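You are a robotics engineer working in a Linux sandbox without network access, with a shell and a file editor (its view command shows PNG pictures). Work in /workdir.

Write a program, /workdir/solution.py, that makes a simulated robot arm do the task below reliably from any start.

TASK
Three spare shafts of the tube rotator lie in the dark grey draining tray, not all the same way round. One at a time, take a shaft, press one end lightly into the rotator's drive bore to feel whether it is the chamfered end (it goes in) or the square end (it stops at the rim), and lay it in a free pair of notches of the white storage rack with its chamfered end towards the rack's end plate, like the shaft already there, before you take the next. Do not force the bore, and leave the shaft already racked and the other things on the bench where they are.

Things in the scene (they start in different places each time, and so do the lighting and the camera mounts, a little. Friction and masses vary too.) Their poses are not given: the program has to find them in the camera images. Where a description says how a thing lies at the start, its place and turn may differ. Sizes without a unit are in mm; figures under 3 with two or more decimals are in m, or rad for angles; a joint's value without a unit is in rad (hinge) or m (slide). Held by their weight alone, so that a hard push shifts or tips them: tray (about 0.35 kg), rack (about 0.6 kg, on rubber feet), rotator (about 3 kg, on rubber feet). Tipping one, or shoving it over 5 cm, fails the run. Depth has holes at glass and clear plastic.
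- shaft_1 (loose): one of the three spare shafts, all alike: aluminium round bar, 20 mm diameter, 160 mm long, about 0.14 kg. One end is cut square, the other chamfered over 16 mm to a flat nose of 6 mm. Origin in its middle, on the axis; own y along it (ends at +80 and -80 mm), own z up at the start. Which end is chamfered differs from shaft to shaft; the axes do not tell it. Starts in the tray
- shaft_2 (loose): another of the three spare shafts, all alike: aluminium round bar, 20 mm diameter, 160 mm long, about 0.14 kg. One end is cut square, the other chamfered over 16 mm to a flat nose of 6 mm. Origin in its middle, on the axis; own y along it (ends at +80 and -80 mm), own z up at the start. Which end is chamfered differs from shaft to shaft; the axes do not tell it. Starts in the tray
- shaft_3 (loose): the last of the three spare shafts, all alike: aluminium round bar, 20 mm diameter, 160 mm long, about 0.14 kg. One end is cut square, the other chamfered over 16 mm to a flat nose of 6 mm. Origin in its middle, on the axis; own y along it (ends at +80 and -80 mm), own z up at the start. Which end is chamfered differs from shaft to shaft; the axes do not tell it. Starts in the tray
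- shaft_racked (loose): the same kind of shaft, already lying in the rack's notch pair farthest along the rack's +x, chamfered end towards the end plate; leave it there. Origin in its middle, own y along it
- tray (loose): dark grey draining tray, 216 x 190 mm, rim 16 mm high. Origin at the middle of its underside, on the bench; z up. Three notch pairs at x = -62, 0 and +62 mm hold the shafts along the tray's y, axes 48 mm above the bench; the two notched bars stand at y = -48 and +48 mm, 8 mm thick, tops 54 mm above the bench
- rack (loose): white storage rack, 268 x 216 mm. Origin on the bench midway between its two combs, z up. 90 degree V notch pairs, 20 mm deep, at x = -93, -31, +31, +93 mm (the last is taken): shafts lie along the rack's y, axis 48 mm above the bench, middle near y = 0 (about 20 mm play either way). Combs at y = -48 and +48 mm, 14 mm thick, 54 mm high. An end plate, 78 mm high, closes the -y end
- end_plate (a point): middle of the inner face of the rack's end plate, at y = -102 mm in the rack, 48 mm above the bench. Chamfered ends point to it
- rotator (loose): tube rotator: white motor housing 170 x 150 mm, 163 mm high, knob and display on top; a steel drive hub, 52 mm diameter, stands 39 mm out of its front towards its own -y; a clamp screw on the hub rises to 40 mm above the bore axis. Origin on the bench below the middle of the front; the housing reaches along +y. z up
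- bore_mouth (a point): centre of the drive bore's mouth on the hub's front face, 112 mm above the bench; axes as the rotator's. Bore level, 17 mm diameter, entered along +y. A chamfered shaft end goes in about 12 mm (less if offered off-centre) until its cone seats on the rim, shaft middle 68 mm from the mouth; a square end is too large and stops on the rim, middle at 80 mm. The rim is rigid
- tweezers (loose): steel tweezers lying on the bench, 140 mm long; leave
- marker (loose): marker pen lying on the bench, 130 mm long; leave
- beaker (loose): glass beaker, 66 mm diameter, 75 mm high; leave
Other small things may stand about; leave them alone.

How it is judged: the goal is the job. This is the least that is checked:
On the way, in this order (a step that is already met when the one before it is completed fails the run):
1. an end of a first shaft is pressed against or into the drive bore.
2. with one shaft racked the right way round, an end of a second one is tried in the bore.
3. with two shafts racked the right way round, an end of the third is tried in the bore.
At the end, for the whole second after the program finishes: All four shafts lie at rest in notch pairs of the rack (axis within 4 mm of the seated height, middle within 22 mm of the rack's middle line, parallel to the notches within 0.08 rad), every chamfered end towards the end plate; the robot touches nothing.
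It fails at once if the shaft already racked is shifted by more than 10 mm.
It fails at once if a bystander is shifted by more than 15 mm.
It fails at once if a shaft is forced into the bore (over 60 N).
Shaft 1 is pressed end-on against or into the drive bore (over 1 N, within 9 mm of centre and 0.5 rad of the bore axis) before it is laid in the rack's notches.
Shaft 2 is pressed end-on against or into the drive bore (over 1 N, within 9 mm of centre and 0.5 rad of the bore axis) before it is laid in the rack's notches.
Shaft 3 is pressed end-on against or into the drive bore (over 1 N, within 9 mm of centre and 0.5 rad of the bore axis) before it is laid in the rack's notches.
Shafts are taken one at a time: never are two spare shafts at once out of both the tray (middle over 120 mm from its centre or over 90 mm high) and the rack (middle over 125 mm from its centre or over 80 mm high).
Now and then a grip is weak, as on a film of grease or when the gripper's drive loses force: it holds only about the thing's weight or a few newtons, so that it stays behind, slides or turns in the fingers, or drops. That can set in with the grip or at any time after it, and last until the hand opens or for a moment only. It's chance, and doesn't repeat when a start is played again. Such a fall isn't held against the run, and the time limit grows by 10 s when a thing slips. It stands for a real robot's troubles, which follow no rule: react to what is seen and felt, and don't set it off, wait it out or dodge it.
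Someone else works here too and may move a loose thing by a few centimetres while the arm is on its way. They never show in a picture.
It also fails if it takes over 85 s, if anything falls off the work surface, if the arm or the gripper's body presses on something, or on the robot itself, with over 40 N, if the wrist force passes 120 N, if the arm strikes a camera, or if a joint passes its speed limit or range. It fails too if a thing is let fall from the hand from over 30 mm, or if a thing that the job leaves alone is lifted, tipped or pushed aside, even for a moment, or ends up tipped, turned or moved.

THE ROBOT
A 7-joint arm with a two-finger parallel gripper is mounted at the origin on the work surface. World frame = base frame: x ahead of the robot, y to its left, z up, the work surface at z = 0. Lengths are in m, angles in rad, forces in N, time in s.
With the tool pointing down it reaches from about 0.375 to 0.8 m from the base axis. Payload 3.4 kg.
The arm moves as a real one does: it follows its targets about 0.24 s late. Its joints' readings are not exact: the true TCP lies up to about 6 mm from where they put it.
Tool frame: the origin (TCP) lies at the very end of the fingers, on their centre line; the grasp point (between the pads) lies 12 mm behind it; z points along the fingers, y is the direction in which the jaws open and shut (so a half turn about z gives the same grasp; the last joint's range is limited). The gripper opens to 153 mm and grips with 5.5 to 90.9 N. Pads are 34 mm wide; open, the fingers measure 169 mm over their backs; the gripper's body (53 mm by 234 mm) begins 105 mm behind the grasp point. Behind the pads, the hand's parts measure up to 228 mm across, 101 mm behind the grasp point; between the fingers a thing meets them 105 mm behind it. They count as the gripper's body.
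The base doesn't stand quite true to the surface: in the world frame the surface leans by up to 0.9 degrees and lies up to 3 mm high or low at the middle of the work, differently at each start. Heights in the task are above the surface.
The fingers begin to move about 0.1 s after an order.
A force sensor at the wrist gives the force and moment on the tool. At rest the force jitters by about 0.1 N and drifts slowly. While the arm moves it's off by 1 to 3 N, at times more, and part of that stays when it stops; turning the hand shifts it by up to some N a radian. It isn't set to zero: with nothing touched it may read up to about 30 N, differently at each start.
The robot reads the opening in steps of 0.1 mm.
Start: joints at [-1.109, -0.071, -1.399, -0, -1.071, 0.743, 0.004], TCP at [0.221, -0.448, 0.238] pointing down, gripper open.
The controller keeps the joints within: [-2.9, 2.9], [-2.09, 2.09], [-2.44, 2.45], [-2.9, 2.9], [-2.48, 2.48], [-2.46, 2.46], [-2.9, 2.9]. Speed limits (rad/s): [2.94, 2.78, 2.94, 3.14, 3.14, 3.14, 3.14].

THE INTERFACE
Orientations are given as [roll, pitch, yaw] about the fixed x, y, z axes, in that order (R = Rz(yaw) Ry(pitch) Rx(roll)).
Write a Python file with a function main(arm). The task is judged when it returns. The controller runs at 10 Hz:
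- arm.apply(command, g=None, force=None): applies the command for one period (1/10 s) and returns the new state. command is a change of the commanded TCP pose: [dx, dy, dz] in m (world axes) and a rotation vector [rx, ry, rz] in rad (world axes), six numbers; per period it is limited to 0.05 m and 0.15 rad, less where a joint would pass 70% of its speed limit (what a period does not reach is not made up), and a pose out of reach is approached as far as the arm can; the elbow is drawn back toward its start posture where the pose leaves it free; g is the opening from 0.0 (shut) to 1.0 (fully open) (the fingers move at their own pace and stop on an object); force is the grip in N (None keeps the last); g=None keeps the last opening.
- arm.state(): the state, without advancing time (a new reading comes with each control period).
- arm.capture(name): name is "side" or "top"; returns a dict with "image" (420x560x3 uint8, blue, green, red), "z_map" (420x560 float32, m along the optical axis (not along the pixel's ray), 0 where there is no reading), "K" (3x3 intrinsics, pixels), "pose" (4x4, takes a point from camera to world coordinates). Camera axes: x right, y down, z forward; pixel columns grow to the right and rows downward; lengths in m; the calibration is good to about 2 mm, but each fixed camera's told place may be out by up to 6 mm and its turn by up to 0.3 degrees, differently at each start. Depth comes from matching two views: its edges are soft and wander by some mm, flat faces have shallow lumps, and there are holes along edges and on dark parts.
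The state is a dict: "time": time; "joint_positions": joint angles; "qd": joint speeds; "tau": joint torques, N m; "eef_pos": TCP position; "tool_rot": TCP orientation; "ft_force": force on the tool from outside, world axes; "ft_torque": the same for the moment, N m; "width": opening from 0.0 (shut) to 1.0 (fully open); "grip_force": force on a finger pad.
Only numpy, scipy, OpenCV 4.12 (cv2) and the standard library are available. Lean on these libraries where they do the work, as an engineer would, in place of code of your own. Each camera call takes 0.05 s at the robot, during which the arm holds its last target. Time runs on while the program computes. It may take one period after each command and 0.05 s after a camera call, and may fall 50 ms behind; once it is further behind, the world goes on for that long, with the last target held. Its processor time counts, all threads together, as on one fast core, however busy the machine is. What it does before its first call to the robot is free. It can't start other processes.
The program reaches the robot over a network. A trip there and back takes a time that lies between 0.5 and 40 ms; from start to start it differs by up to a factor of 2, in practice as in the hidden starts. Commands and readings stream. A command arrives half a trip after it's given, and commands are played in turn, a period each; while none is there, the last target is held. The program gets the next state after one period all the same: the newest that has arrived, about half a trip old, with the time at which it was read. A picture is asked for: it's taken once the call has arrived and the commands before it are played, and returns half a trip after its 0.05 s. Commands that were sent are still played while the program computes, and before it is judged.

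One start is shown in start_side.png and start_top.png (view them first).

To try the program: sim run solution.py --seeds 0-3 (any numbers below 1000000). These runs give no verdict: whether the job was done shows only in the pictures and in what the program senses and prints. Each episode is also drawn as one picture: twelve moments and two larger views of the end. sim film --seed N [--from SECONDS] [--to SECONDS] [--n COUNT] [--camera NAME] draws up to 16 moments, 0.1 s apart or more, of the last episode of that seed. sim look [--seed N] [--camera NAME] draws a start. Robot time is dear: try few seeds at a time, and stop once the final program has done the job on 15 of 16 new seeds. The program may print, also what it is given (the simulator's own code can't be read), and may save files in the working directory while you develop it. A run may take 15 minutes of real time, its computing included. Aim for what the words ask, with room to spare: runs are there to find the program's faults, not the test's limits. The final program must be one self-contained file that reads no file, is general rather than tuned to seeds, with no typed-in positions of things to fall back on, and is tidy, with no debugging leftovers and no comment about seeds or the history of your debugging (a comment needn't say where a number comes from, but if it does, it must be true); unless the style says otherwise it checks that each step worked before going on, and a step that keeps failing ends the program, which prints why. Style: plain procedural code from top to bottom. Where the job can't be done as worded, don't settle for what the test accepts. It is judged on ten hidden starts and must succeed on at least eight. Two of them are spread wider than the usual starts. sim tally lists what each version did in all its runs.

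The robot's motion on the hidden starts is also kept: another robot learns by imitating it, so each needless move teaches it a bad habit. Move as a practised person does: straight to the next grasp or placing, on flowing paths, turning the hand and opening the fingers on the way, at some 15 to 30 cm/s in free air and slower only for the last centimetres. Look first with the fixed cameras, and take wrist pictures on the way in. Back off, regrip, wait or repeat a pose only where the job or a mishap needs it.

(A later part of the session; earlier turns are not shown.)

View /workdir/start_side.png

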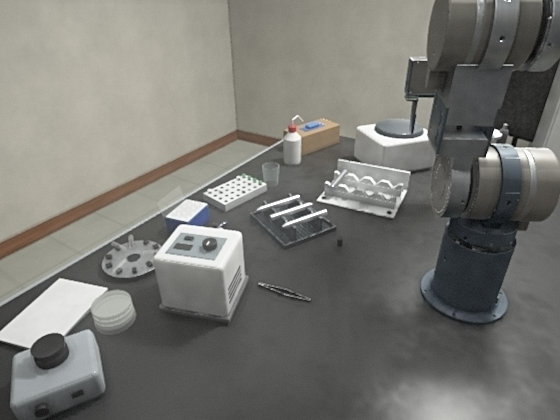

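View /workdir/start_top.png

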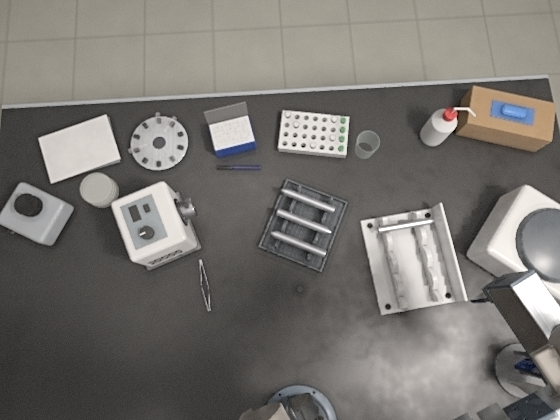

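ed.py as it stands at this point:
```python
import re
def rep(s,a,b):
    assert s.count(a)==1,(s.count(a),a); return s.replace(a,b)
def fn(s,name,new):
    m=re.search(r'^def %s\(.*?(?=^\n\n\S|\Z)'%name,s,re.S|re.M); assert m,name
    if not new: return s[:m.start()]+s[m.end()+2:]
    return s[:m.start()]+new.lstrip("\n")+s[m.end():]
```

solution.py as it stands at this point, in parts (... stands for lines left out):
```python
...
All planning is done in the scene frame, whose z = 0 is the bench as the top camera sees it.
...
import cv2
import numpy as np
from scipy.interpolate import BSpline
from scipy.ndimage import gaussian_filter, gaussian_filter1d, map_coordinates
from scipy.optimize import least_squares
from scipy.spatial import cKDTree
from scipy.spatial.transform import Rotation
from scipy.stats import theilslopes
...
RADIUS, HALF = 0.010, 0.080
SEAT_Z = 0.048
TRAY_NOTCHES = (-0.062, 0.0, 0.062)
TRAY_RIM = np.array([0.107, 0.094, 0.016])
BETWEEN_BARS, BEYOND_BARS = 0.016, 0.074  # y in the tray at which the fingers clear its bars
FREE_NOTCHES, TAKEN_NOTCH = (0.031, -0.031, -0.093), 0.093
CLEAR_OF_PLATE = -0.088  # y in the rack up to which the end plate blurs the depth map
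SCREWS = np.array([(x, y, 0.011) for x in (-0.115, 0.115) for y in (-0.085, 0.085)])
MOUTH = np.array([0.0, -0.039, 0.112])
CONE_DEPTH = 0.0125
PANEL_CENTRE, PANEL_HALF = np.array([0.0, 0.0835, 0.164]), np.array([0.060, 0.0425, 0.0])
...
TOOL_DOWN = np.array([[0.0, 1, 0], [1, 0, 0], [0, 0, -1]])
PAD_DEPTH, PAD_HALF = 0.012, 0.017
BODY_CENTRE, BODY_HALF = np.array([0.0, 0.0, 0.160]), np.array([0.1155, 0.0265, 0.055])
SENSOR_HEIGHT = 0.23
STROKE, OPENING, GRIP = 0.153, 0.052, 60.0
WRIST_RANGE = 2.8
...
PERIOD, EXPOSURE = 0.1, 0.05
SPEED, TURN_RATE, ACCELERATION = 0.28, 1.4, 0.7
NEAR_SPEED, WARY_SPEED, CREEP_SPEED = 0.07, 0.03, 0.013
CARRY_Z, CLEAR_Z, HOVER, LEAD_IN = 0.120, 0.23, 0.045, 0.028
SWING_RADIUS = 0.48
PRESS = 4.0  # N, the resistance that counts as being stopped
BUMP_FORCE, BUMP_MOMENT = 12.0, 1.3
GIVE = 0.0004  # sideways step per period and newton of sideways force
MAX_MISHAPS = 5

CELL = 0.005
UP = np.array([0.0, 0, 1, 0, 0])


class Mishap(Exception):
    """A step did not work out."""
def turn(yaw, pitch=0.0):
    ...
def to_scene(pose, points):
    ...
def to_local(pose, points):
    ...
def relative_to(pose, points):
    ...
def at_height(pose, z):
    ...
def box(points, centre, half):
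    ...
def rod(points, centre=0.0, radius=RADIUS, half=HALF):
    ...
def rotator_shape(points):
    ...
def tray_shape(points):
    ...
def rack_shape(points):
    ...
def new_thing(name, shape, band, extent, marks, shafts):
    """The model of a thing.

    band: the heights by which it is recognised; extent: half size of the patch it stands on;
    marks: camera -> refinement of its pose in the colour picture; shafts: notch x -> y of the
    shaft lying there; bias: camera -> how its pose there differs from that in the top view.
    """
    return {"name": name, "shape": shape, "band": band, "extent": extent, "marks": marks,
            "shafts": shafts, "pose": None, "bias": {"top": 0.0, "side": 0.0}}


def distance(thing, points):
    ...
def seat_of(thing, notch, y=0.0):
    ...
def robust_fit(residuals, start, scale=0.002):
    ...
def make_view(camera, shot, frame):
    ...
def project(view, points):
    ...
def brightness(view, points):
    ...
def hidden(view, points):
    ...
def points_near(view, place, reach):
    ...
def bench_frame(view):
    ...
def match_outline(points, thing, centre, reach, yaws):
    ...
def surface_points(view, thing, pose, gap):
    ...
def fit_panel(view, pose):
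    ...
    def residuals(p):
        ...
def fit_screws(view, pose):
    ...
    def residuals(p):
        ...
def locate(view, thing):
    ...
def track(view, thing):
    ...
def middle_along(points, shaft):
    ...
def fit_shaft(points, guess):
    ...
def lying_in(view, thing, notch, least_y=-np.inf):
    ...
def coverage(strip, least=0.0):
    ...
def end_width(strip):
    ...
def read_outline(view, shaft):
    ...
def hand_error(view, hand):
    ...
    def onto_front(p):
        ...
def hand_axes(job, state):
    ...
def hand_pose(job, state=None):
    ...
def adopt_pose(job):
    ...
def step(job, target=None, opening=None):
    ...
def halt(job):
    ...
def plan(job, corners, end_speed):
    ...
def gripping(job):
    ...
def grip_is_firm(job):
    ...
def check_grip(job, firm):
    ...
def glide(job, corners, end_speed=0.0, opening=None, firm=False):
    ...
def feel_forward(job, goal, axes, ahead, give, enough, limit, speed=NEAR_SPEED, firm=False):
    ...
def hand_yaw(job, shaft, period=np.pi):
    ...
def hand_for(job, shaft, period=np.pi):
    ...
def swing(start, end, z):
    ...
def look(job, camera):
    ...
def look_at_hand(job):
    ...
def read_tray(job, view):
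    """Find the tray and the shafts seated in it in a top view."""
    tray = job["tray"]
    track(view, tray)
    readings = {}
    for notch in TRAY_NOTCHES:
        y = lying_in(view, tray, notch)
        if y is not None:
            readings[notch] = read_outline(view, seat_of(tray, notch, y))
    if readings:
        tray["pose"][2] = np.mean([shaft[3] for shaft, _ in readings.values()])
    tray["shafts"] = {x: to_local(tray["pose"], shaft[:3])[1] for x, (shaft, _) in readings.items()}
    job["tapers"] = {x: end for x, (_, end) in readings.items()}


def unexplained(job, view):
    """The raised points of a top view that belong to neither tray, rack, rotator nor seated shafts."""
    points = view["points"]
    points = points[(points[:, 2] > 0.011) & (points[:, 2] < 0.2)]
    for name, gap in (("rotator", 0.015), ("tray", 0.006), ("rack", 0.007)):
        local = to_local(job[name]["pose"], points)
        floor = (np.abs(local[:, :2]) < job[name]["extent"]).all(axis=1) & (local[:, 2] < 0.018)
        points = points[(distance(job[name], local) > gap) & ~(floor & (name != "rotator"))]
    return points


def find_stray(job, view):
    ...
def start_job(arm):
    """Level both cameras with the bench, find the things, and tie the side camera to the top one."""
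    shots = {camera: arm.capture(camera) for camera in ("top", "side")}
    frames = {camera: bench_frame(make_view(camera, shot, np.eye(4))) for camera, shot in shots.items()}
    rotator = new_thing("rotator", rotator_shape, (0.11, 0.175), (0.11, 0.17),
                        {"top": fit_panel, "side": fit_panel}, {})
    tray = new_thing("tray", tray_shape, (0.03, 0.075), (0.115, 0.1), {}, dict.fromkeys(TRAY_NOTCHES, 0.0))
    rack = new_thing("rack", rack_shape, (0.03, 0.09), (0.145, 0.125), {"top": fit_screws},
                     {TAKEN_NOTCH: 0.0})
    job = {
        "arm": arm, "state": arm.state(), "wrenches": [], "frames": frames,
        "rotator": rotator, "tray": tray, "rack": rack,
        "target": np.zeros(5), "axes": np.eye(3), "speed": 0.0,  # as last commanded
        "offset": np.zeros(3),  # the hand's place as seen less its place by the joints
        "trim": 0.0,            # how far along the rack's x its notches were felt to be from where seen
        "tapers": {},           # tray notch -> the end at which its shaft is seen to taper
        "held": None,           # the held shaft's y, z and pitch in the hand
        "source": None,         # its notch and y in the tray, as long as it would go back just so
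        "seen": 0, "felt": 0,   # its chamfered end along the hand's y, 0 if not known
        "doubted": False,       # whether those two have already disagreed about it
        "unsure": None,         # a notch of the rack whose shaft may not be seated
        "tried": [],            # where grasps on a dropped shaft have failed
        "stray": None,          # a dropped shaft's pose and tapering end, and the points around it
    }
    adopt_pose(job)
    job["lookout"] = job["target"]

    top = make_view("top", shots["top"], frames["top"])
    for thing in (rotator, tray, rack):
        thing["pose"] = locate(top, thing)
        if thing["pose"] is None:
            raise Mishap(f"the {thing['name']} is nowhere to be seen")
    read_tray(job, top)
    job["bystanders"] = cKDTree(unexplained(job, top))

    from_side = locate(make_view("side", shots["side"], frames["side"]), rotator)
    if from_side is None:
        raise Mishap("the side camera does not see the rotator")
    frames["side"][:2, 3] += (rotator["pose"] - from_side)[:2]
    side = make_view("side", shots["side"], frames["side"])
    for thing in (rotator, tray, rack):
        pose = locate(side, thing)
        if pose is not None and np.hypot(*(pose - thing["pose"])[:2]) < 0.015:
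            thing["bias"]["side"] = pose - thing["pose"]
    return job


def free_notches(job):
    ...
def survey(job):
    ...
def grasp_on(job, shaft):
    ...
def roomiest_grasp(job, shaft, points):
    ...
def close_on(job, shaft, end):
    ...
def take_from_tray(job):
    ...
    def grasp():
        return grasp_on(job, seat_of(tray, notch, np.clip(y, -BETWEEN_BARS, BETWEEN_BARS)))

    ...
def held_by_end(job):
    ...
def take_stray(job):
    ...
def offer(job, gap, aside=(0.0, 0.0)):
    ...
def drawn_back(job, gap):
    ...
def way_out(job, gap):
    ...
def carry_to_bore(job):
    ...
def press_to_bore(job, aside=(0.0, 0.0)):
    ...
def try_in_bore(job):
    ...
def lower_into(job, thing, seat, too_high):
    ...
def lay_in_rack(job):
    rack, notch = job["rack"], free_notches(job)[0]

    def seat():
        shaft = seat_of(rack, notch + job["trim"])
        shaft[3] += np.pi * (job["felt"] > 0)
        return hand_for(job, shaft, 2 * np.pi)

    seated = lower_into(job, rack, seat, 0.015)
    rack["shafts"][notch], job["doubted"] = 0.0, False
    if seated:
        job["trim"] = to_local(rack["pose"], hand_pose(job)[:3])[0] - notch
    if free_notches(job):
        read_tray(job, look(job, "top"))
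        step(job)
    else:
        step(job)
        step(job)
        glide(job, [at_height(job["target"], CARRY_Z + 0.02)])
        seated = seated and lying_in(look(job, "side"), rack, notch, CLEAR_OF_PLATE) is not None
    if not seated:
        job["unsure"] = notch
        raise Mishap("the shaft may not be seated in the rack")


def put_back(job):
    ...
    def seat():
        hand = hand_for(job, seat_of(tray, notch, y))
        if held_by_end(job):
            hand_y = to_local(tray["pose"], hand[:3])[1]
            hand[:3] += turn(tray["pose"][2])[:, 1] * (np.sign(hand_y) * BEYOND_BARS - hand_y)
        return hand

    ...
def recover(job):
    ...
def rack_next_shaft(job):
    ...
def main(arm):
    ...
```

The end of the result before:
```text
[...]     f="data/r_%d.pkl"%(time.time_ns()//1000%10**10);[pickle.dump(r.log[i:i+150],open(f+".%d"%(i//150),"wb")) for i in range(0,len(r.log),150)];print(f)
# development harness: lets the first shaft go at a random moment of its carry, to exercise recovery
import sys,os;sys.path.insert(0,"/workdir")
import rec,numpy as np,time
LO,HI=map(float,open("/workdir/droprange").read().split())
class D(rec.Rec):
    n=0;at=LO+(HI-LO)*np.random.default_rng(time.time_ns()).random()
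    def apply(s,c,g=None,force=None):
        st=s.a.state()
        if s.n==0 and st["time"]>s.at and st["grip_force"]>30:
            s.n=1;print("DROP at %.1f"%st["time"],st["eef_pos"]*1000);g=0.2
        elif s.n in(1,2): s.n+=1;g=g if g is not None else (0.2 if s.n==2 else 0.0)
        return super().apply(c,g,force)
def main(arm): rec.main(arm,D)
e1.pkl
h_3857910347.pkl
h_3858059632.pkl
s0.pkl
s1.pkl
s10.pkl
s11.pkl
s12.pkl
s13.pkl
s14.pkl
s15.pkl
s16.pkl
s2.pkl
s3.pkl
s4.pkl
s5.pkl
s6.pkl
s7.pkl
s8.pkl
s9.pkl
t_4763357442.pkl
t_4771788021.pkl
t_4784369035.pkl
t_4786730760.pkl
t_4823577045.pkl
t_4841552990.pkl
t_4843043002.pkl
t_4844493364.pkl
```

```bash
cd /workdir && cat > gr.py <<'E'
# development harness: prints what is felt round each grasp
import sys;sys.path.insert(0,"/workdir")
import numpy as np, solution as S
np.set_printoptions(suppress=True,precision=1,linewidth=200,floatmode="fixed")
L=[];st=S.step
def step(job,*a,**k):
    st(job,*a,**k);s=job["state"]
    L.append((s["time"],S.hand_pose(job),job["target"].copy(),np.array(s["ft_force"]),np.array(s["ft_torque"]),s["width"]*153,s["grip_force"],job["offset"].copy()))
S.step=step
G=[];co=S.close_on
def close(job,shaft,end):
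    G.append((len(L),shaft.copy(),job["tray"]["pose"].copy()));co(job,shaft,end)
S.close_on=close
rt=S.read_tray
def read(job,v):
    rt(job,v);print("tray",job["tray"]["pose"]*1000)
S.read_tray=read
def main(arm):
    S.main(arm)
    for i,sh,tp in G:
        R=S.turn(tp[2]);print("grasp")
        for t,h,tg,f,m,w,g,o in L[i-3:i+13]:
            print("%.2f"%t,"h",(h-sh)[:3]@R*1e3,"tx %.1f"%((tg-sh)[:3]@R*1e3)[0],"F",(f-L[i][3])@R,"M/h",(m-L[i][4])@R/.23,"w %.1f g %.0f"%(w,g),"off",o@R*1e3)
E
sim run gr.py --seeds 202-203
```

```text
seed 202: ran (36.14 s, 0.28 s of it while the program computed)
  peaks (forces smoothed over 0.04 s; joint_speed as a share of its limit): {'wrist_N': 25.22, 'joint_speed': 0.56}
  printed:
    tray [ 590.1  -62.3 -214.7]
    square end: it stops at the rim
    tray [ 599.5  -64.2 -211.7]
    chamfered end: it goes in
    tray [ 606.1  -68.3 -206.2]
    chamfered end: it goes in
    all three shafts are racked
    grasp
    3.04 h [-1.3  0.3 42.0] tx -0.1 F [-0.9 -0.1  2.1] M/h [ 0.0 -0.2  0.0] w 52.0 g 0 off [-3.4  3.3  3.8]
    3.14 h [-0.5  0.1 29.4] tx -0.0 F [0.2 0.2 1.9] M/h [ 0.0 -0.1 -0.0] w 52.0 g 0 off [-3.4  3.3  3.8]
    3.24 h [-1.3 -0.4 16.5] tx 0.0 F [-0.5 -0.9 -0.2] M/h [-0.0 -0.0 -0.0] w 52.0 g 0 off [-3.4  3.3  3.8]
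    3.34 h [-1.8 -0.7  7.5] tx 0.0 F [0.0 0.0 0.0] M/h [0.0 0.0 0.0] w 52.0 g 0 off [-3.4  3.3  3.8]
    3.44 h [-1.1 -0.6  3.5] tx 0.0 F [-0.5  1.3  1.2] M/h [-0.0 -0.1  0.0] w 52.0 g 0 off [-3.4  3.3  3.8]
    3.54 h [ 0.2 -0.5  2.6] tx 0.0 F [-0.6  0.2  1.1] M/h [-0.0 -0.1  0.0] w 39.9 g 0 off [-3.4  3.3  3.8]
    3.71 h [1.3 0.4 1.6] tx 0.3 F [-1.3  0.8  1.8] M/h [0.3 0.8 0.1] w 19.3 g 60 off [-3.1  4.1  3.5]
    3.81 h [1.2 0.4 1.4] tx 0.3 F [-1.8  0.5  6.0] M/h [ 0.5  1.1 -0.3] w 19.3 g 60 off [-3.1  4.1  3.5]
    3.91 h [1.2 0.4 1.5] tx 0.4 F [-0.8  0.6  2.6] M/h [ 0.6  0.1 -0.3] w 19.3 g 60 off [-3.1  4.1  3.5]
    4.01 h [-0.2  0.2  3.6] tx 0.9 F [-1.0 -0.5 -1.8] M/h [-0.1  0.0  0.0] w 19.3 g 60 off [-3.1  4.1  3.5]
    4.11 h [-1.3  0.9 11.9] tx 2.1 F [-1.6 -0.1 -2.5] M/h [-0.2  0.1  0.0] w 19.3 g 60 off [-3.1  4.1  3.5]
    4.21 h [ 0.6  4.1 26.7] tx 4.1 F [-2.0 -2.3 -0.5] M/h [-0.3  0.1 -0.0] w 19.3 g 60 off [-3.1  4.1  3.5]
    4.31 h [ 4.0 11.1 43.5] tx 6.8 F [-1.6  0.1  0.0] M/h [-0.3 -0.0  0.0] w 19.3 g 60 off [-3.1  4.1  3.5]
    4.41 h [ 6.9 22.0 56.9] tx 10.4 F [-1.1 -0.8  0.1] M/h [-0.4 -0.0  0.0] w 19.3 g 60 off [-3.1  4.1  3.5]
    4.51 h [ 9.0 37.1 65.0] tx 13.5 F [-1.6 -0.8  1.2] M/h [-0.4  0.1  0.1] w 19.3 g 60 off [-3.1  4.1  3.5]
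    4.61 h [11.3 56.7 68.4] tx 13.4 F [-0.0 -0.8  1.7] M/h [-0.3  0.0  0.1] w 19.3 g 60 off [-3.1  4.1  3.5]
    grasp
    13.17 h [ 1.0 -2.2 38.9] tx 0.0 F [-0.4  1.3  0.8] M/h [ 0.0 -0.0 -0.0] w 52.0 g 0 off [-2.2  3.5  3.9]
    13.27 h [ 0.5 -1.8 26.6] tx 0.0 F [0.3 0.3 0.3] M/h [-0.0 -0.0 -0.0] w 52.0 g 0 off [-2.2  3.5  3.9]
    13.37 h [-0.6 -1.5 15.0] tx 0.0 F [0.4 1.1 0.1] M/h [ 0.0  0.1 -0.0] w 52.0 g 0 off [-2.2  3.5  3.9]
    13.47 h [-1.1 -1.1  7.0] tx 0.0 F [0.0 0.0 0.0] M/h [0.0 0.0 0.0] w 52.0 g 0 off [-2.2  3.5  3.9]
    13.57 h [-0.6 -0.8  3.4] tx 0.0 F [-0.3  1.0  0.3] M/h [-0.0  0.0 -0.1] w 52.0 g 0 off [-2.2  3.5  3.9]
    13.67 h [ 0.4 -0.5  2.5] tx 0.0 F [0.2 1.0 1.1] M/h [0.0 0.0 0.0] w 39.9 g 0 off [-2.2  3.5  3.9]
    13.83 h [1.0 0.1 1.7] tx -0.1 F [0.3 0.7 0.3] M/h [ 0.0 -0.2 -0.0] w 19.3 g 60 off [-2.3  4.0  3.8]
    13.93 h [1.1 0.2 1.3] tx -0.1 F [1.2 0.6 2.0] M/h [-0.0 -1.2 -0.0] w 19.3 g 60 off [-2.3  4.0  3.8]
    14.03 h [1.1 0.1 1.3] tx -0.3 F [1.1 0.3 0.9] M/h [-0.2 -1.3 -0.1] w 19.3 g 60 off [-2.3  4.0  3.8]
    14.13 h [-0.7  0.1  3.2] tx -1.2 F [ 0.1  0.8 -1.1] M/h [-0.0  0.0 -0.1] w 19.3 g 60 off [-2.3  4.0  3.8]
    14.23 h [-2.1  0.7 10.6] tx -4.1 F [-1.3 -0.6 -1.1] M/h [-0.1 -0.0  0.0] w 19.3 g 60 off [-2.3  4.0  3.8]
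    14.33 h [-2.1  3.2 24.2] tx -8.5 F [ 0.9 -0.4 -0.9] M/h [-0.3 -0.0 -0.0] w 19.3 g 60 off [-2.3  4.0  3.8]
    14.43 h [-2.6  8.7 40.2] tx -14.6 F [-0.7 -0.7 -0.7] M/h [-0.3 -0.1 -0.0] w 19.3 g 60 off [-2.3  4.0  3.8]
    14.53 h [-5.6 17.6 53.7] tx -22.9 F [ 0.8 -0.9  0.9] M/h [-0.3 -0.1 -0.1] w 19.3 g 60 off [-2.3  4.0  3.8]
    14.63 h [-11.4  30.2  62.6] tx -33.6 F [-0.6 -1.3 -0.9] M/h [-0.3 -0.0 -0.0] w 19.3 g 60 off [-2.3  4.0  3.8]
    14.73 h [-19.4  46.9  67.3] tx -44.5 F [ 0.1 -2.1  0.0] M/h [-0.2 -0.1  0.0] w 19.3 g 60 off [-2.3  4.0  3.8]
    grasp
    24.88 h [-0.3 -2.3 38.8] tx -0.0 F [ 1.3 -1.0  1.0] M/h [ 0.0 -0.1  0.0] w 52.0 g 0 off [-2.6  3.6  3.1]
    24.98 h [ 0.0 -1.9 26.9] tx -0.0 F [0.4 0.4 1.2] M/h [-0.0 -0.1 -0.0] w 52.0 g 0 off [-2.6  3.6  3.1]
    25.08 h [-0.8 -1.5 15.1] tx 0.0 F [-0.2 -0.1  0.0] M/h [-0.1 -0.1  0.0] w 52.0 g 0 off [-2.6  3.6  3.1]
    25.18 h [-1.2 -1.2  7.0] tx 0.0 F [0.0 0.0 0.0] M/h [0.0 0.0 0.0] w 52.0 g 0 off [-2.6  3.6  3.1]
    25.28 h [-0.7 -0.8  3.3] tx 0.0 F [-0.5 -0.6  0.5] M/h [-0.0 -0.0  0.0] w 52.0 g 0 off [-2.6  3.6  3.1]
    25.38 h [ 0.3 -0.6  2.5] tx 0.0 F [-0.1 -0.4  0.8] M/h [-0.1 -0.1 -0.1] w 39.9 g 0 off [-2.6  3.6  3.1]
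    25.55 h [1.8 0.1 1.9] tx 0.8 F [ 0.1 -0.4  0.9] M/h [ 0.0 -0.0 -0.0] w 19.3 g 60 off [-1.7  4.1  3.0]
    25.65 h [1.8 0.1 1.7] tx 0.8 F [-0.3 -0.6  5.6] M/h [0.1 0.1 0.1] w 19.3 g 60 off [-1.7  4.1  3.0]
    25.75 h [1.8 0.1 1.8] tx 0.2 F [ 1.0 -0.8  2.4] M/h [ 0.2 -1.3 -0.0] w 19.3 g 60 off [-1.7  4.1  3.0]
    25.85 h [0.1 0.1 3.8] tx -2.8 F [ 0.5  0.2 -1.8] M/h [-0.1 -0.1 -0.0] w 19.3 g 60 off [-1.7  4.1  3.0]
    25.95 h [-1.9  0.9 12.0] tx -10.1 F [ 1.0 -0.8 -1.7] M/h [-0.2 -0.1  0.0] w 19.3 g 60 off [-1.7  4.1  3.0]
    26.05 h [-3.5  3.7 26.8] tx -21.3 F [ 1.1 -1.4 -2.4] M/h [-0.2 -0.3 -0.0] w 19.3 g 60 off [-1.7  4.1  3.0]
    26.15 h [-7.8  9.5 43.4] tx -37.4 F [ 1.3 -0.5  0.5] M/h [-0.3 -0.4 -0.0] w 19.3 g 60 off [-1.7  4.1  3.0]
    26.25 h [-17.2  18.7  57.0] tx -58.1 F [ 1.6 -0.9  0.5] M/h [-0.3 -0.3 -0.0] w 19.3 g 60 off [-1.7  4.1  3.0]
    26.35 h [-31.5  31.5  65.6] tx -78.9 F [ 0.5 -0.6  1.4] M/h [-0.3 -0.3 -0.1] w 19.3 g 60 off [-1.7  4.1  3.0]
    26.45 h [-49.7  47.3  69.7] tx -99.0 F [1.4 0.1 0.3] M/h [-0.2 -0.2 -0.1] w 19.3 g 60 off [-1.7  4.1  3.0]
seed 203: ran (37.03 s, 0.26 s of it while the program computed)
  peaks (forces smoothed over 0.04 s; joint_speed as a share of its limit): {'wrist_N': 22.08, 'joint_speed': 0.54}; upsets: ['rotator was moved 23 mm at 5.1 s']
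  printed:
    tray [ 564.4   71.9 -105.3]
    the rotator has been moved by 23 mm
    chamfered end: it goes in
    tray [ 571.4   72.3 -109.5]
    chamfered end: it goes in
    tray [580.1  72.8 -98.2]
    27.1 s: the grip has gone weak
    square end: it stops at the rim
    all three shafts are racked
    grasp
    3.34 h [-4.2  4.1 42.9] tx -0.3 F [ 0.4 -0.9  0.1] M/h [ 0.2 -0.2  0.0] w 52.0 g 0 off [-7.7  8.5  4.2]
    3.44 h [-1.6  2.1 30.7] tx -0.0 F [ 0.0 -1.3  1.1] M/h [-0.0 -0.2  0.1] w 52.0 g 0 off [-7.7  8.5  4.2]
    3.54 h [-1.7  0.0 17.4] tx 0.0 F [-0.2 -1.3  1.1] M/h [ 0.0 -0.1  0.1] w 52.0 g 0 off [-7.7  8.5  4.2]
    3.64 h [-2.1 -0.8  7.8] tx 0.0 F [0.0 0.0 0.0] M/h [0.0 0.0 0.0] w 52.0 g 0 off [-7.7  8.5  4.2]
    3.74 h [-1.4 -0.8  3.5] tx 0.0 F [ 0.9 -0.5 -0.5] M/h [ 0.0 -0.1  0.0] w 52.0 g 0 off [-7.7  8.5  4.2]
    3.84 h [-0.0 -0.4  2.6] tx 0.0 F [-0.1 -0.7  0.3] M/h [ 0.1 -0.2  0.1] w 39.9 g 0 off [-7.7  8.5  4.2]
    4.01 h [0.9 0.4 2.0] tx -0.1 F [ 0.8 -0.8 -1.3] M/h [ 0.1 -0.3  0.1] w 19.3 g 60 off [-7.8  9.1  4.3]
    4.11 h [1.0 0.5 1.7] tx -0.1 F [ 1.4 -0.7  0.7] M/h [ 0.3 -1.4 -0.1] w 19.3 g 60 off [-7.8  9.1  4.3]
    4.21 h [1.0 0.5 1.7] tx -0.2 F [ 1.7 -0.7 -0.3] M/h [ 0.3 -1.7 -0.1] w 19.3 g 60 off [-7.8  9.1  4.3]
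    4.31 h [-1.0 -0.1  4.1] tx -0.9 F [-0.1 -0.7 -1.8] M/h [0.0 0.0 0.1] w 19.3 g 60 off [-7.8  9.1  4.3]
    4.41 h [-2.1 -0.3 12.5] tx -3.1 F [ 0.6 -0.5 -2.4] M/h [-0.0 -0.1  0.1] w 19.3 g 60 off [-7.8  9.1  4.3]
    4.51 h [-1.6  1.6 27.7] tx -6.8 F [ 0.7 -1.4 -0.1] M/h [-0.2 -0.1  0.0] w 19.3 g 60 off [-7.8  9.1  4.3]
    4.61 h [-1.3  6.1 45.3] tx -11.4 F [ 1.6 -0.2  0.5] M/h [-0.1 -0.3  0.0] w 19.3 g 60 off [-7.8  9.1  4.3]
    4.71 h [-3.1 12.7 59.1] tx -17.5 F [ 0.6 -0.9 -0.2] M/h [-0.1 -0.2  0.1] w 19.3 g 60 off [-7.8  9.1  4.3]
    4.81 h [-7.2 21.3 66.7] tx -23.1 F [ 0.4 -2.2  0.1] M/h [-0.2 -0.1  0.0] w 19.3 g 60 off [-7.8  9.1  4.3]
    4.91 h [-12.9  33.1  69.3] tx -24.1 F [-0.8 -1.7  0.2] M/h [-0.2  0.0  0.0] w 19.3 g 60 off [-7.8  9.1  4.3]
    grasp
    15.26 h [ 0.9 -2.1 38.9] tx 0.0 F [ 0.2 -0.6  1.9] M/h [ 0.0 -0.2 -0.1] w 52.0 g 0 off [-7.2  9.2  5.2]
    15.36 h [ 0.6 -1.8 26.8] tx 0.0 F [0.5 0.4 0.7] M/h [-0.0 -0.1 -0.0] w 52.0 g 0 off [-7.2  9.2  5.2]
    15.46 h [-0.5 -1.6 15.1] tx 0.0 F [ 0.7 -0.6  1.8] M/h [ 0.0 -0.1  0.0] w 52.0 g 0 off [-7.2  9.2  5.2]
    15.56 h [-1.1 -1.3  7.1] tx 0.0 F [0.0 0.0 0.0] M/h [0.0 0.0 0.0] w 52.0 g 0 off [-7.2  9.2  5.2]
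    15.66 h [-0.6 -0.9  3.4] tx 0.0 F [0.2 0.4 0.5] M/h [-0.0 -0.1 -0.0] w 52.0 g 0 off [-7.2  9.2  5.2]
    15.76 h [ 0.3 -0.6  2.5] tx 0.0 F [-0.1 -0.2  0.9] M/h [ 0.0 -0.1 -0.1] w 39.9 g 0 off [-7.2  9.2  5.2]
    15.93 h [ 1.1 -0.5  1.5] tx 0.0 F [ 0.2 -0.1  0.3] M/h [-0.1 -0.3 -0.0] w 19.3 g 60 off [-7.1  9.1  4.9]
    16.02 h [ 1.2 -0.4  1.2] tx 0.0 F [1.4 0.1 2.0] M/h [-0.3 -1.3  0.2] w 19.3 g 60 off [-7.1  9.1  4.9]
    16.12 h [ 1.2 -0.4  1.2] tx -0.4 F [2.0 0.0 1.2] M/h [-0.3 -1.5  0.2] w 19.3 g 60 off [-7.1  9.1  4.9]
    16.23 h [-0.8 -0.7  3.2] tx -2.6 F [ 0.5 -0.1 -1.1] M/h [-0.1 -0.1 -0.0] w 19.3 g 60 off [-7.1  9.1  4.9]
    16.32 h [-2.5 -0.2 11.0] tx -8.6 F [-0.1 -0.4 -1.5] M/h [-0.1 -0.1 -0.0] w 19.3 g 60 off [-7.1  9.1  4.9]
    16.43 h [-3.5  2.1 24.8] tx -17.8 F [-0.2 -1.4 -0.3] M/h [-0.2 -0.2 -0.0] w 19.3 g 60 off [-7.1  9.1  4.9]
    16.52 h [-6.9  7.0 40.7] tx -30.7 F [ 0.1 -0.7  1.0] M/h [-0.2 -0.3 -0.0] w 19.3 g 60 off [-7.1  9.1  4.9]
    16.62 h [-14.1  14.7  54.2] tx -48.6 F [-0.1 -1.0  1.2] M/h [-0.2 -0.3 -0.0] w 19.3 g 60 off [-7.1  9.1  4.9]
    16.73 h [-26.0  25.4  63.6] tx -68.3 F [ 0.6 -1.2  0.5] M/h [-0.2 -0.2 -0.1] w 19.3 g 60 off [-7.1  9.1  4.9]
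    16.82 h [-41.9  39.2  68.6] tx -86.3 F [ 1.8 -0.8  0.8] M/h [-0.2 -0.2 -0.1] w 19.3 g 60 off [-7.1  9.1  4.9]
    grasp
    26.29 h [ 0.6 -1.4 38.9] tx 0.0 F [-1.3 -2.0  2.1] M/h [ 0.0 -0.2 -0.1] w 52.0 g 0 off [-6.6  9.2  5.6]
    26.39 h [ 0.4 -1.3 27.0] tx 0.0 F [ 0.3 -1.1  0.8] M/h [-0.0 -0.1  0.0] w 52.0 g 0 off [-6.6  9.2  5.6]
    26.49 h [-0.7 -1.3 15.2] tx 0.0 F [-0.0 -1.4  1.3] M/h [-0.0 -0.0  0.0] w 52.0 g 0 off [-6.6  9.2  5.6]
    26.59 h [-1.2 -1.1  7.1] tx 0.0 F [0.0 0.0 0.0] M/h [0.0 0.0 0.0] w 52.0 g 0 off [-6.6  9.2  5.6]
    26.69 h [-0.6 -0.8  3.4] tx 0.0 F [-0.5 -0.9  0.6] M/h [-0.0 -0.0 -0.0] w 52.0 g 0 off [-6.6  9.2  5.6]
    26.79 h [ 0.3 -0.5  2.5] tx 0.0 F [-0.9 -0.9  1.1] M/h [-0.0 -0.1  0.0] w 39.9 g 0 off [-6.6  9.2  5.6]
    26.95 h [ 0.2 -0.6  1.5] tx -0.7 F [-1.4 -1.1  5.7] M/h [-0.2  0.9  0.0] w 19.3 g 60 off [-7.3  8.9  5.0]
    27.05 h [ 0.2 -0.6  1.4] tx -0.8 F [-1.6 -1.3  7.4] M/h [-0.3  1.2  0.1] w 19.3 g 60 off [-7.3  8.9  5.0]
    27.15 h [ 0.1 -0.6  1.4] tx -1.5 F [ 1.1 -0.7  2.1] M/h [ 0.1 -1.4  0.0] w 19.8 g 12 off [-7.3  8.9  5.0]
    27.25 h [-0.9 -0.6  3.1] tx 0.1 F [ 1.0 -0.9 -0.3] M/h [-0.1  0.0 -0.0] w 19.3 g 60 off [-7.3  8.9  5.0]
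    27.35 h [-0.3 -0.5  5.9] tx 0.1 F [ 0.2 -1.1  0.4] M/h [-0.1 -0.2  0.0] w 19.3 g 60 off [-7.3  8.9  5.0]
    27.45 h [-0.1 -0.4  5.4] tx 0.1 F [-0.0 -0.7  1.4] M/h [-0.0 -0.0 -0.0] w 31.4 g 0 off [-7.3  8.9  5.0]
    27.55 h [ 0.2 -0.4  3.9] tx 0.0 F [-0.1 -1.2  1.4] M/h [ 0.0 -0.1  0.0] w 48.4 g 0 off [-7.3  8.9  5.0]
    27.65 h [ 0.3 -0.4  2.6] tx 0.0 F [-0.2 -1.2  1.4] M/h [ 0.0 -0.0  0.1] w 51.5 g 0 off [-7.3  8.9  5.0]
    27.75 h [ 0.1 -0.4  1.5] tx 0.0 F [-0.6 -1.4  1.0] M/h [-0.0 -0.0  0.0] w 51.9 g 0 off [-7.3  8.9  5.0]
    27.85 h [ 0.0 -0.4  1.0] tx 0.0 F [-0.0 -1.3  1.0] M/h [ 0.0 -0.0  0.0] w 39.9 g 0 off [-7.3  8.9  5.0]
    grasp
    27.35 h [-0.3 -0.5  5.9] tx 0.1 F [ 0.5  0.1 -1.0] M/h [-0.1 -0.1 -0.1] w 19.3 g 60 off [-7.3  8.9  5.0]
    27.45 h [-0.1 -0.4  5.4] tx 0.1 F [ 0.2  0.5 -0.0] M/h [-0.0  0.0 -0.1] w 31.4 g 0 off [-7.3  8.9  5.0]
    27.55 h [ 0.2 -0.4  3.9] tx 0.0 F [ 0.2 -0.0  0.0] M/h [ 0.0 -0.0 -0.1] w 48.4 g 0 off [-7.3  8.9  5.0]
    27.65 h [ 0.3 -0.4  2.6] tx 0.0 F [0.0 0.0 0.0] M/h [0.0 0.0 0.0] w 51.5 g 0 off [-7.3  8.9  5.0]
    27.75 h [ 0.1 -0.4  1.5] tx 0.0 F [-0.4 -0.3 -0.4] M/h [-0.0 -0.0 -0.0] w 51.9 g 0 off [-7.3  8.9  5.0]
    27.85 h [ 0.0 -0.4  1.0] tx 0.0 F [ 0.2 -0.1 -0.4] M/h [-0.0  0.0 -0.0] w 39.9 g 0 off [-7.3  8.9  5.0]
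    28.01 h [ 0.0 -0.4  0.2] tx -0.2 F [-0.9  0.0  0.6] M/h [-0.0  0.6 -0.1] w 19.3 g 60 off [-7.5  8.9  4.4]
    28.11 h [ 0.1 -0.4  0.2] tx -0.2 F [-0.9 -0.1  1.1] M/h [-0.0  0.6 -0.1] w 19.3 g 60 off [-7.5  8.9  4.4]
    28.21 h [-0.0 -0.5  0.3] tx -1.0 F [ 0.4  0.2 -1.7] M/h [-0.0 -0.7 -0.0] w 19.3 g 60 off [-7.5  8.9  4.4]
    28.31 h [-1.4 -0.7  2.7] tx -4.9 F [-0.6  0.6 -2.6] M/h [-0.0 -0.1 -0.0] w 19.3 g 60 off [-7.5  8.9  4.4]
    28.41 h [-2.8 -0.5 11.3] tx -14.0 F [-0.4  0.7 -3.2] M/h [-0.2 -0.2 -0.0] w 19.3 g 60 off [-7.5  8.9  4.4]
    28.51 h [-5.3  1.7 25.4] tx -28.3 F [ 2.3 -0.6 -4.0] M/h [-0.2 -0.4 -0.0] w 19.3 g 60 off [-7.5  8.9  4.4]
    28.61 h [-11.4   6.4  41.2] tx -48.9 F [ 0.6  0.2 -2.6] M/h [-0.2 -0.4 -0.1] w 19.3 g 60 off [-7.5  8.9  4.4]
    28.71 h [-23.9  13.3  54.4] tx -73.2 F [ 1.5  0.3 -1.0] M/h [-0.3 -0.3 -0.1] w 19.3 g 60 off [-7.5  8.9  4.4]
    28.81 h [-41.7  22.5  63.4] tx -97.6 F [ 1.1  0.1 -0.7] M/h [-0.1 -0.3 -0.0] w 19.3 g 60 off [-7.5  8.9  4.4]
    28.91 h [-63.5  33.6  68.3] tx -121.6 F [ 1.0  0.4 -3.0] M/h [-0.1 -0.1 -0.0] w 19.3 g 60 off [-7.5  8.9  4.4]
seed 202 drawn, picture: /workdir/pics/film_103_202.png
seed 203 drawn, picture: /workdir/pics/film_103_203.png
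2 run
```

```bash
cd /workdir && cat > gr.py <<'E'
# development harness: prints how far the tray moves and how far off the bore and rack are felt to be
import sys;sys.path.insert(0,"/workdir")
import numpy as np, solution as S
np.set_printoptions(suppress=True,precision=1,linewidth=200,floatmode="fixed")
rt=S.read_tray;P=[]
def read(job,v):
    rt(job,v);p=job["tray"]["pose"].copy()
    if P: print("   tray shift",S.to_local(P[-1],np.r_[p[:2],0])[:2]*1000)
    P.append(p)
S.read_tray=read
sj=S.start_job
def start(a):
    j=sj(a)
    for n in("rotator","tray","rack"): print("  ",n,j[n]["pose"]*1000,"bias",np.array(j[n]["bias"]["side"])*1000)
    print("   side cam",S.make_view("side",a.capture("side"),j["frames"]["side"])["pose"][:3,3]*1000) if 0 else 0
    return j
S.start_job=start
ff=S.feel_forward
def feel(job,goal,axes,ahead,*a,**k):
    d=ff(job,goal,axes,ahead,*a,**k);e=(S.hand_pose(job)-goal)[:3]*1000
    print("   ","bore" if ahead[1] else "down",e,"off",job["offset"]*1000,"trim %.1f"%(job["trim"]*1000));return d
S.feel_forward=feel
def main(arm): S.main(arm)
E
sim run gr.py --seeds 202-205 | grep -v drawn; sim film --seed 202 --from 3.3 --to 4.4 --n 12 --camera side
```

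```text
seed 202: ran (36.88 s, 0.26 s of it while the program computed)
  peaks (forces smoothed over 0.04 s; joint_speed as a share of its limit): {'wrist_N': 25.71, 'joint_speed': 0.56}
  printed:
       rotator [529.9 227.9 241.1] bias [ 0.0  0.0 -3.4]
       tray [ 590.1  -62.3 -214.7] bias [ 0.3  0.9 -6.7]
       rack [ 412.7 -339.7  186.5] bias [-4.9  5.1 -4.9]
    3.9 s: the grip has gone weak
        bore [-0.3  1.3  0.8] off [-0.2  4.4  3.6] trim 0.0
    square end: it stops at the rim
        down [-4.0 -1.7  1.0] off [-0.2  4.4  3.6] trim 0.0
       tray shift [ 8.2 -2.3]
        bore [-4.5 13.6  0.5] off [-1.6  3.9  3.9] trim -4.2
    chamfered end: it goes in
        down [-0.7 -0.9  0.5] off [-1.6  3.9  3.9] trim -4.2
       tray shift [7.2 3.0]
        bore [-4.0 12.2  1.0] off [-1.4  4.0  4.0] trim -5.0
    chamfered end: it goes in
        down [ 0.3 -0.7  2.4] off [-1.4  4.0  4.0] trim -5.0
    all three shafts are racked
seed 203: ran (35.86 s, 0.25 s of it while the program computed)
  peaks (forces smoothed over 0.04 s; joint_speed as a share of its limit): {'wrist_N': 20.96, 'joint_speed': 0.54}; upsets: ['rotator was moved 23 mm at 5.1 s']
  printed:
       rotator [ 533.8  313.9 -300.1] bias [-0.1  0.0 -4.0]
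       tray [ 564.4   71.9 -105.3] bias [ -2.1  -0.0 -22.2]
       rack [ 437.7 -214.3   30.4] bias [-0.8  3.8 -2.4]
    the rotator has been moved by 23 mm
        bore [ 0.9 11.9 -0.5] off [-6.7 10.0  5.6] trim 0.0
    chamfered end: it goes in
        down [-6.4 -0.7  1.1] off [-6.7 10.0  5.6] trim 0.0
       tray shift [8.2 2.3]
        bore [ 2.3 11.3 -0.9] off [-6.2  9.3  5.2] trim -6.4
    chamfered end: it goes in
        down [-1.3 -0.2  1.2] off [-6.2  9.3  5.2] trim -6.4
       tray shift [ 8.2 -1.3]
        bore [-0.6 -0.3  0.4] off [-6.8 10.4  5.2] trim -7.7
    square end: it stops at the rim
        down [-0.3 -0.4  2.7] off [-6.8 10.4  5.2] trim -7.7
    all three shafts are racked
seed 204: ran (35.53 s, 0.27 s of it while the program computed)
  peaks (forces smoothed over 0.04 s; joint_speed as a share of its limit): {'wrist_N': 12.72, 'joint_speed': 0.58}
  printed:
       rotator [ 523.6  283.4 -508.5] bias [-0.2  0.1 -3.0]
       tray [ 523.2  -96.7 -407.8] bias [4.4 7.3 7.6]
       rack [ 382.4 -341.3  -39.5] bias [ 5.9 10.0 -3.1]
        bore [-0.5 -0.2  0.3] off [ 3.9  3.1 -4.6] trim 0.0
    square end: it stops at the rim
        down [-1.1 -0.1 -0.2] off [ 3.9  3.1 -4.6] trim 0.0
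       tray shift [6.5 3.9]
        bore [ 3.7 10.2  0.2] off [ 2.2  3.5 -4.2] trim -1.4
    chamfered end: it goes in
        down [-1.1 -0.1  1.2] off [ 2.2  3.5 -4.2] trim -1.4
       tray shift [ 6.4 -2.5]
        bore [ 2.5 12.0  1.3] off [ 1.8  4.2 -4.8] trim -2.8
    chamfered end: it goes in
        down [-1.2 -0.4  1.0] off [ 1.8  4.2 -4.8] trim -2.8
    all three shafts are racked
seed 205: ran (36.24 s, 0.25 s of it while the program computed)
  peaks (forces smoothed over 0.04 s; joint_speed as a share of its limit): {'wrist_N': 17.39, 'joint_speed': 0.59}; upsets: ['rotator was moved 21 mm at 4.9 s']
  printed:
       rotator [ 431.6  256.2 -404.3] bias [-0.0  0.0 -1.1]
       tray [ 577.2 -106.9   72.8] bias [ 1.8  3.6 -4.7]
       rack [ 478.6 -348.0 -112.5] bias [ 2.1  2.9 -9.0]
    the rotator has been moved by 21 mm
        bore [ 4.7 10.4  0.2] off [-0.4  6.3  4.7] trim 0.0
    chamfered end: it goes in
        down [-1.0 -0.2 -0.0] off [-0.4  6.3  4.7] trim 0.0
       tray shift [ 4.0 -0.7]
        bore [ 4.2 10.2  0.4] off [-1.2  6.8  3.7] trim -1.2
    chamfered end: it goes in
        down [-1.0  0.0  1.1] off [-1.2  6.8  3.7] trim -1.2
       tray shift [ 3.7 -0.3]
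        bore [-0.8 -1.5  0.4] off [-1.3  6.6  3.3] trim -2.4
    square end: it stops at the rim
        down [-1.4  0.1  1.2] off [-1.3  6.6  3.3] trim -2.4
    all three shafts are racked
4 run
picture: /workdir/pics/part_19_202.png
```

View /workdir/pics/part_19_202.png

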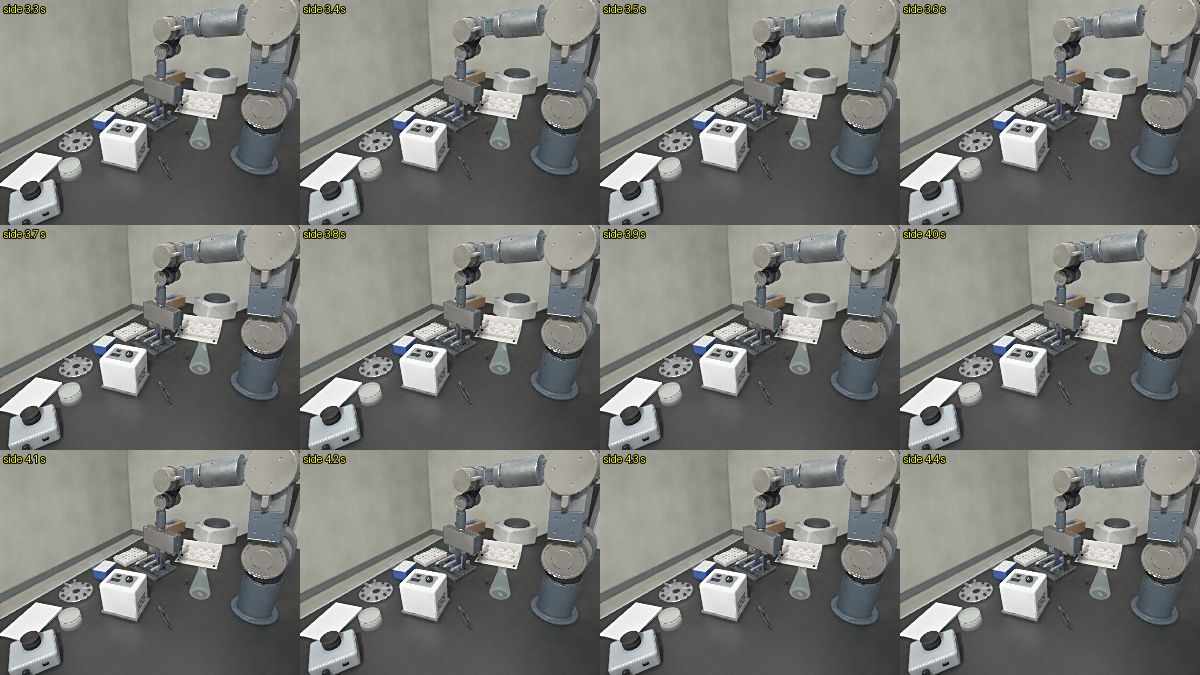

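```bash
cd /workdir && cat cap.py; cat > /tmp/b.py <<'E'
import sys,pickle;sys.path.insert(0,'/workdir')
import numpy as np, solution as S
np.set_printoptions(suppress=True,precision=1,linewidth=200,floatmode="fixed")
for k in range(17):
    d=pickle.load(open(f'data/s{k}.pkl','rb'))
    if k==0: print(type(d), d.keys() if isinstance(d,dict) else [type(x) for x in d])
    class A:
        def capture(s,n): return d[n]
        def state(s): return d['state'] if 'state' in d else d['st']
    j=S.start_job(A());v=S.make_view('top',d['top'],j['frames']['top']);t=j['tray']
    o=[S.to_local(t['pose'],S.read_outline(v,S.seat_of(t,x,y))[0][:3])[0]-x for x,y in t['shafts'].items()]
    print(k,np.array(o)*1e3,'cam',v['pose'][:3,3]*1e3)
E
python3 /tmp/b.py
```

```text
import numpy as np, pickle, os, time
def main(arm):
    s=arm.state()
    d={n:arm.capture(n) for n in ("top","side")}
    d["top2"]=arm.capture("top")
    d["s"]=s
    pickle.dump(d,open("data/c_%d.pkl"%time.time_ns(),"wb"))
<class 'dict'> dict_keys(['top', 'side', 'top2', 's'])
Traceback (most recent call last):
  File "/tmp/b.py", line 10, in <module>
    j=S.start_job(A());v=S.make_view('top',d['top'],j['frames']['top']);t=j['tray']
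  File "/workdir/solution.py", line 646, in start_job
    "arm": arm, "state": arm.state(), "wrenches": [], "frames": frames,
                         ~~~~~~~~~^^
  File "/tmp/b.py", line 9, in state
    def state(s): return d['state'] if 'state' in d else d['st']
                                                         ~^^^^^^
KeyError: 'st'
```

```bash
cd /workdir && sed -i "s/d\['st'\]/d['s']/" /tmp/b.py && python3 /tmp/b.py
```

```text
<class 'dict'> dict_keys(['top', 'side', 'top2', 's'])
0 [ 0.1 -0.1 -0.2] cam [ 276.6   25.5 1225.8]
1 [ 0.6  0.2 -0.3] cam [ 297.1   10.7 1198.0]
2 [-0.8 -1.1 -0.6] cam [ 295.3   36.1 1233.5]
3 [1.5 1.3 1.7] cam [ 304.4   15.1 1230.9]
4 [-0.7 -0.4 -0.5] cam [ 278.3    6.1 1234.8]
5 [1.1 1.2 0.9] cam [ 289.1   31.4 1221.3]
6 [-1.4 -0.9 -0.9] cam [ 317.9    0.1 1221.3]
7 [3.5 3.4 4.2] cam [ 280.0    9.0 1212.8]
8 [-0.2 -0.0 -0.4] cam [ 311.7   27.7 1216.0]
9 [0.8 0.5 0.9] cam [ 291.0   17.9 1233.6]
10 [-0.9 -0.8 -0.9] cam [ 315.0   14.3 1237.0]
11 [-0.9 -1.2 -1.0] cam [ 283.9    9.5 1233.8]
12 [0.4 0.4 0.6] cam [ 302.5   30.1 1226.9]
13 [1.5 1.2 1.4] cam [ 318.1   16.5 1230.1]
14 [2.1 1.8 2.0] cam [ 310.2   17.8 1221.2]
15 [1.2 1.5 1.6] cam [ 282.6   26.0 1234.8]
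16 [-0.6 -0.7 -0.8] cam [ 309.1   14.3 1215.4]
```

```bash
cd /workdir && cat > /tmp/ed.py <<'E'
s=open('solution.py').read()
def r(a,b):
    global s
    assert s.count(a)==1,a
    s=s.replace(a,b)
r('''    shaft lying there; bias: camera -> how its pose there differs from that in the top view.
''','''    shaft lying there; bias: camera -> how its pose there differs from that in the top view;
    trim: how far along its x the hand has found its notches to be from where they are seen.
''')
r('''"pose": None, "bias": {"top": 0.0, "side": 0.0}}''','''"pose": None, "bias": {"top": 0.0, "side": 0.0}, "trim": 0.0}''')
r('''        "trim": 0.0,            # how far along the rack's x its notches were felt to be from where seen
''','')
r('''        tray["pose"][2] = np.mean([shaft[3] for shaft, _ in readings.values()])
''','''        tray["pose"][2] = np.mean([shaft[3] for shaft, _ in readings.values()])
        aside = np.mean([to_local(tray["pose"], shaft[:3])[0] - x for x, (shaft, _) in readings.items()])
        tray["pose"][:2] = to_scene(tray["pose"], (aside, 0, 0))[:2]
''')
r('''def unexplained(job, view):''','''def trim_tray(job, view):
    """Read the tray again. An off-centre grasp slides it by the hand's error, which is learnt from that."""
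    tray = job["tray"]
    before = tray["pose"].copy()
    read_tray(job, view)
    slid = to_local(before, np.r_[tray["pose"][:2], 0])
    if np.linalg.norm(slid) < MAX_TRIM:
        tray["trim"] = np.clip(tray["trim"] - slid[0], -MAX_TRIM, MAX_TRIM)


def unexplained(job, view):''')
r('''MAX_MISHAPS = 5
''','''MAX_TRIM = 0.012  # a tray that slides further has been moved by someone else
MAX_MISHAPS = 5
''')
r('''seat_of(tray, notch, np.clip(y, -BETWEEN_BARS, BETWEEN_BARS))''','''seat_of(tray, notch + tray["trim"], np.clip(y, -BETWEEN_BARS, BETWEEN_BARS))''')
r('''notch + job["trim"]''','''notch + rack["trim"]''')
r('''        job["trim"] = to_local''','''        rack["trim"] = to_local''')
r('''        read_tray(job, look(job, "top"))
''','''        trim_tray(job, look(job, "top"))
''')
r('''hand = hand_for(job, seat_of(tray, notch, y))''','''hand = hand_for(job, seat_of(tray, notch + tray["trim"], y))''')
open('solution.py','w').write(s)
E
python3 /tmp/ed.py && sed -i 's/job\["trim"\]\*1000/job["tray"]["trim"]*1000/' gr.py && sim run gr.py --seeds 202-204,208,213,214 | grep -v -E "drawn|bias"
```

```text
seed 202: ran (35.62 s, 0.25 s of it while the program computed)
  peaks (forces smoothed over 0.04 s; joint_speed as a share of its limit): {'wrist_N': 20.19, 'joint_speed': 0.56}
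  printed:
        bore [-0.6  2.4  0.7] off [-2.0  4.2  2.8] trim 0.0
    square end: it stops at the rim
        down [-6.0 -1.9  1.2] off [-2.0  4.2  2.8] trim 0.0
       tray shift [7.5 0.3]
        bore [-4.0 13.5  0.8] off [-1.2  4.2  3.8] trim -7.5
    chamfered end: it goes in
        down [ 1.5 -1.4  1.8] off [-1.2  4.2  3.8] trim -7.5
       tray shift [-0.2  0.2]
        bore [-3.6 12.7  0.6] off [-0.9  3.8  3.9] trim -7.3
    chamfered end: it goes in
        down [ 0.4 -0.7  1.8] off [-0.9  3.8  3.9] trim -7.3
    all three shafts are racked
seed 203: ran (37.22 s, 0.24 s of it while the program computed)
  peaks (forces smoothed over 0.04 s; joint_speed as a share of its limit): {'wrist_N': 31.74, 'joint_speed': 0.54}; upsets: ['rotator was moved 23 mm at 6.2 s']
  printed:
    4.2 s: the grip has gone weak
    the rotator has been moved by 23 mm
        bore [ 1.5 11.1  0.4] off [-6.5  9.8  5.1] trim 0.0
    chamfered end: it goes in
        down [-5.8 -0.7  2.3] off [-6.5  9.8  5.1] trim 0.0
       tray shift [5.0 2.5]
        bore [ 1.4 12.5 -0.2] off [-7.2  9.7  5.2] trim -5.0
    chamfered end: it goes in
        down [-3.1 -0.9  2.1] off [-7.2  9.7  5.2] trim -5.0
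       tray shift [ 0.3 -3.5]
        bore [-0.3  0.0  0.4] off [-6.9  9.6  4.8] trim -5.4
    square end: it stops at the rim
        down [ 0.8 -0.7  2.7] off [-6.9  9.6  4.8] trim -5.4
    all three shafts are racked
seed 204: ran (36.88 s, 0.26 s of it while the program computed)
  peaks (forces smoothed over 0.04 s; joint_speed as a share of its limit): {'wrist_N': 15.89, 'joint_speed': 0.58}
  printed:
        bore [1.3 3.0 0.3] off [ 3.5  3.2 -4.6] trim 0.0
    square end: it stops at the rim
        down [-1.1 -0.0 -0.2] off [ 3.5  3.2 -4.6] trim 0.0
       tray shift [8.8 2.9]
        bore [ 4.3 10.3  0.5] off [ 3.2  3.4 -3.5] trim -8.8
    chamfered end: it goes in
        down [-1.0 -0.3  1.0] off [ 3.2  3.4 -3.5] trim -8.8
       tray shift [-0.7  2.3]
    25.4 s: the grip has gone weak
        bore [ 4.6 10.1  0.8] off [ 3.0  3.2 -4.9] trim -8.0
    chamfered end: it goes in
        down [-0.8 -0.2  1.1] off [ 3.0  3.2 -4.9] trim -8.0
    all three shafts are racked
seed 208: ran (34.39 s, 0.26 s of it while the program computed)
  peaks (forces smoothed over 0.04 s; joint_speed as a share of its limit): {'wrist_N': 27.84, 'joint_speed': 0.55}
  printed:
        bore [ 1.1 -2.1  0.8] off [-2.5  1.7 -2.4] trim 0.0
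    square end: it stops at the rim
        down [-1.2 -0.8 -1.3] off [-2.5  1.7 -2.4] trim 0.0
       tray shift [ 2.8 -1.3]
        bore [-4.5  8.7  0.4] off [-2.1  2.0 -2.2] trim -2.8
    chamfered end: it goes in
        down [-0.5 -0.8  3.2] off [-2.1  2.0 -2.2] trim -2.8
       tray shift [-1.4  0.6]
        bore [-4.2  8.6  0.4] off [-2.0  2.3 -1.7] trim -1.4
    chamfered end: it goes in
        down [ 0.5 -0.6 -1.3] off [-2.0  2.3 -1.7] trim -1.4
    all three shafts are racked
seed 213: ran (49.3 s, 0.33 s of it while the program computed)
  peaks (forces smoothed over 0.04 s; joint_speed as a share of its limit): {'wrist_N': 22.16, 'joint_speed': 0.61}
  printed:
        bore [-5.6  8.5 -3.7] off [-7.8  6.5  2.5] trim 0.0
    chamfered end: it goes in
        down [-3.7  0.1  1.2] off [-7.8  6.5  2.5] trim 0.0
       tray shift [8.9 4.1]
    17.5 s: the grip has gone weak
        down [ 1.1 -0.1  3.0] off [-7.0  6.8  2.6] trim -8.9
       tray shift [-1.0 -1.2]
    27.5 s: the grip has gone weak
        bore [-5.4  9.0 -0.8] off [-7.1  7.1  2.2] trim -8.9
    chamfered end: it goes in
        down [-1.1  0.3  0.7] off [-7.1  7.1  2.2] trim -8.9
       tray shift [-1.1 -1.1]
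        bore [-0.0 -0.1  0.3] off [-6.2  7.3  2.6] trim -7.8
    square end: it stops at the rim
        down [ 1.0 -0.6 -0.1] off [-6.2  7.3  2.6] trim -7.8
    all three shafts are racked
seed 214: ran (36.48 s, 0.26 s of it while the program computed)
  peaks (forces smoothed over 0.04 s; joint_speed as a share of its limit): {'wrist_N': 29.0, 'joint_speed': 0.57}; upsets: ['rotator was moved 24 mm at 4.8 s']
  printed:
    the rotator has been moved by 23 mm
        bore [ 2.8 10.6 -0.2] off [-5.2  1.8  3.1] trim 0.0
    chamfered end: it goes in
        down [-0.9 -0.0 -0.3] off [-5.2  1.8  3.1] trim 0.0
       tray shift [ 1.7 -0.1]
        bore [1.9 9.6 0.8] off [-6.2  1.7  2.8] trim -1.7
    chamfered end: it goes in
        down [-2.7  0.0  1.5] off [-6.2  1.7  2.8] trim -1.7
       tray shift [ 1.4 -1.1]
        bore [-0.7 -2.1  0.4] off [-5.3  1.4  3.2] trim -3.1
    square end: it stops at the rim
        down [ 0.7 -0.8 -0.3] off [-5.3  1.4  3.2] trim -3.1
    all three shafts are racked
6 run
```

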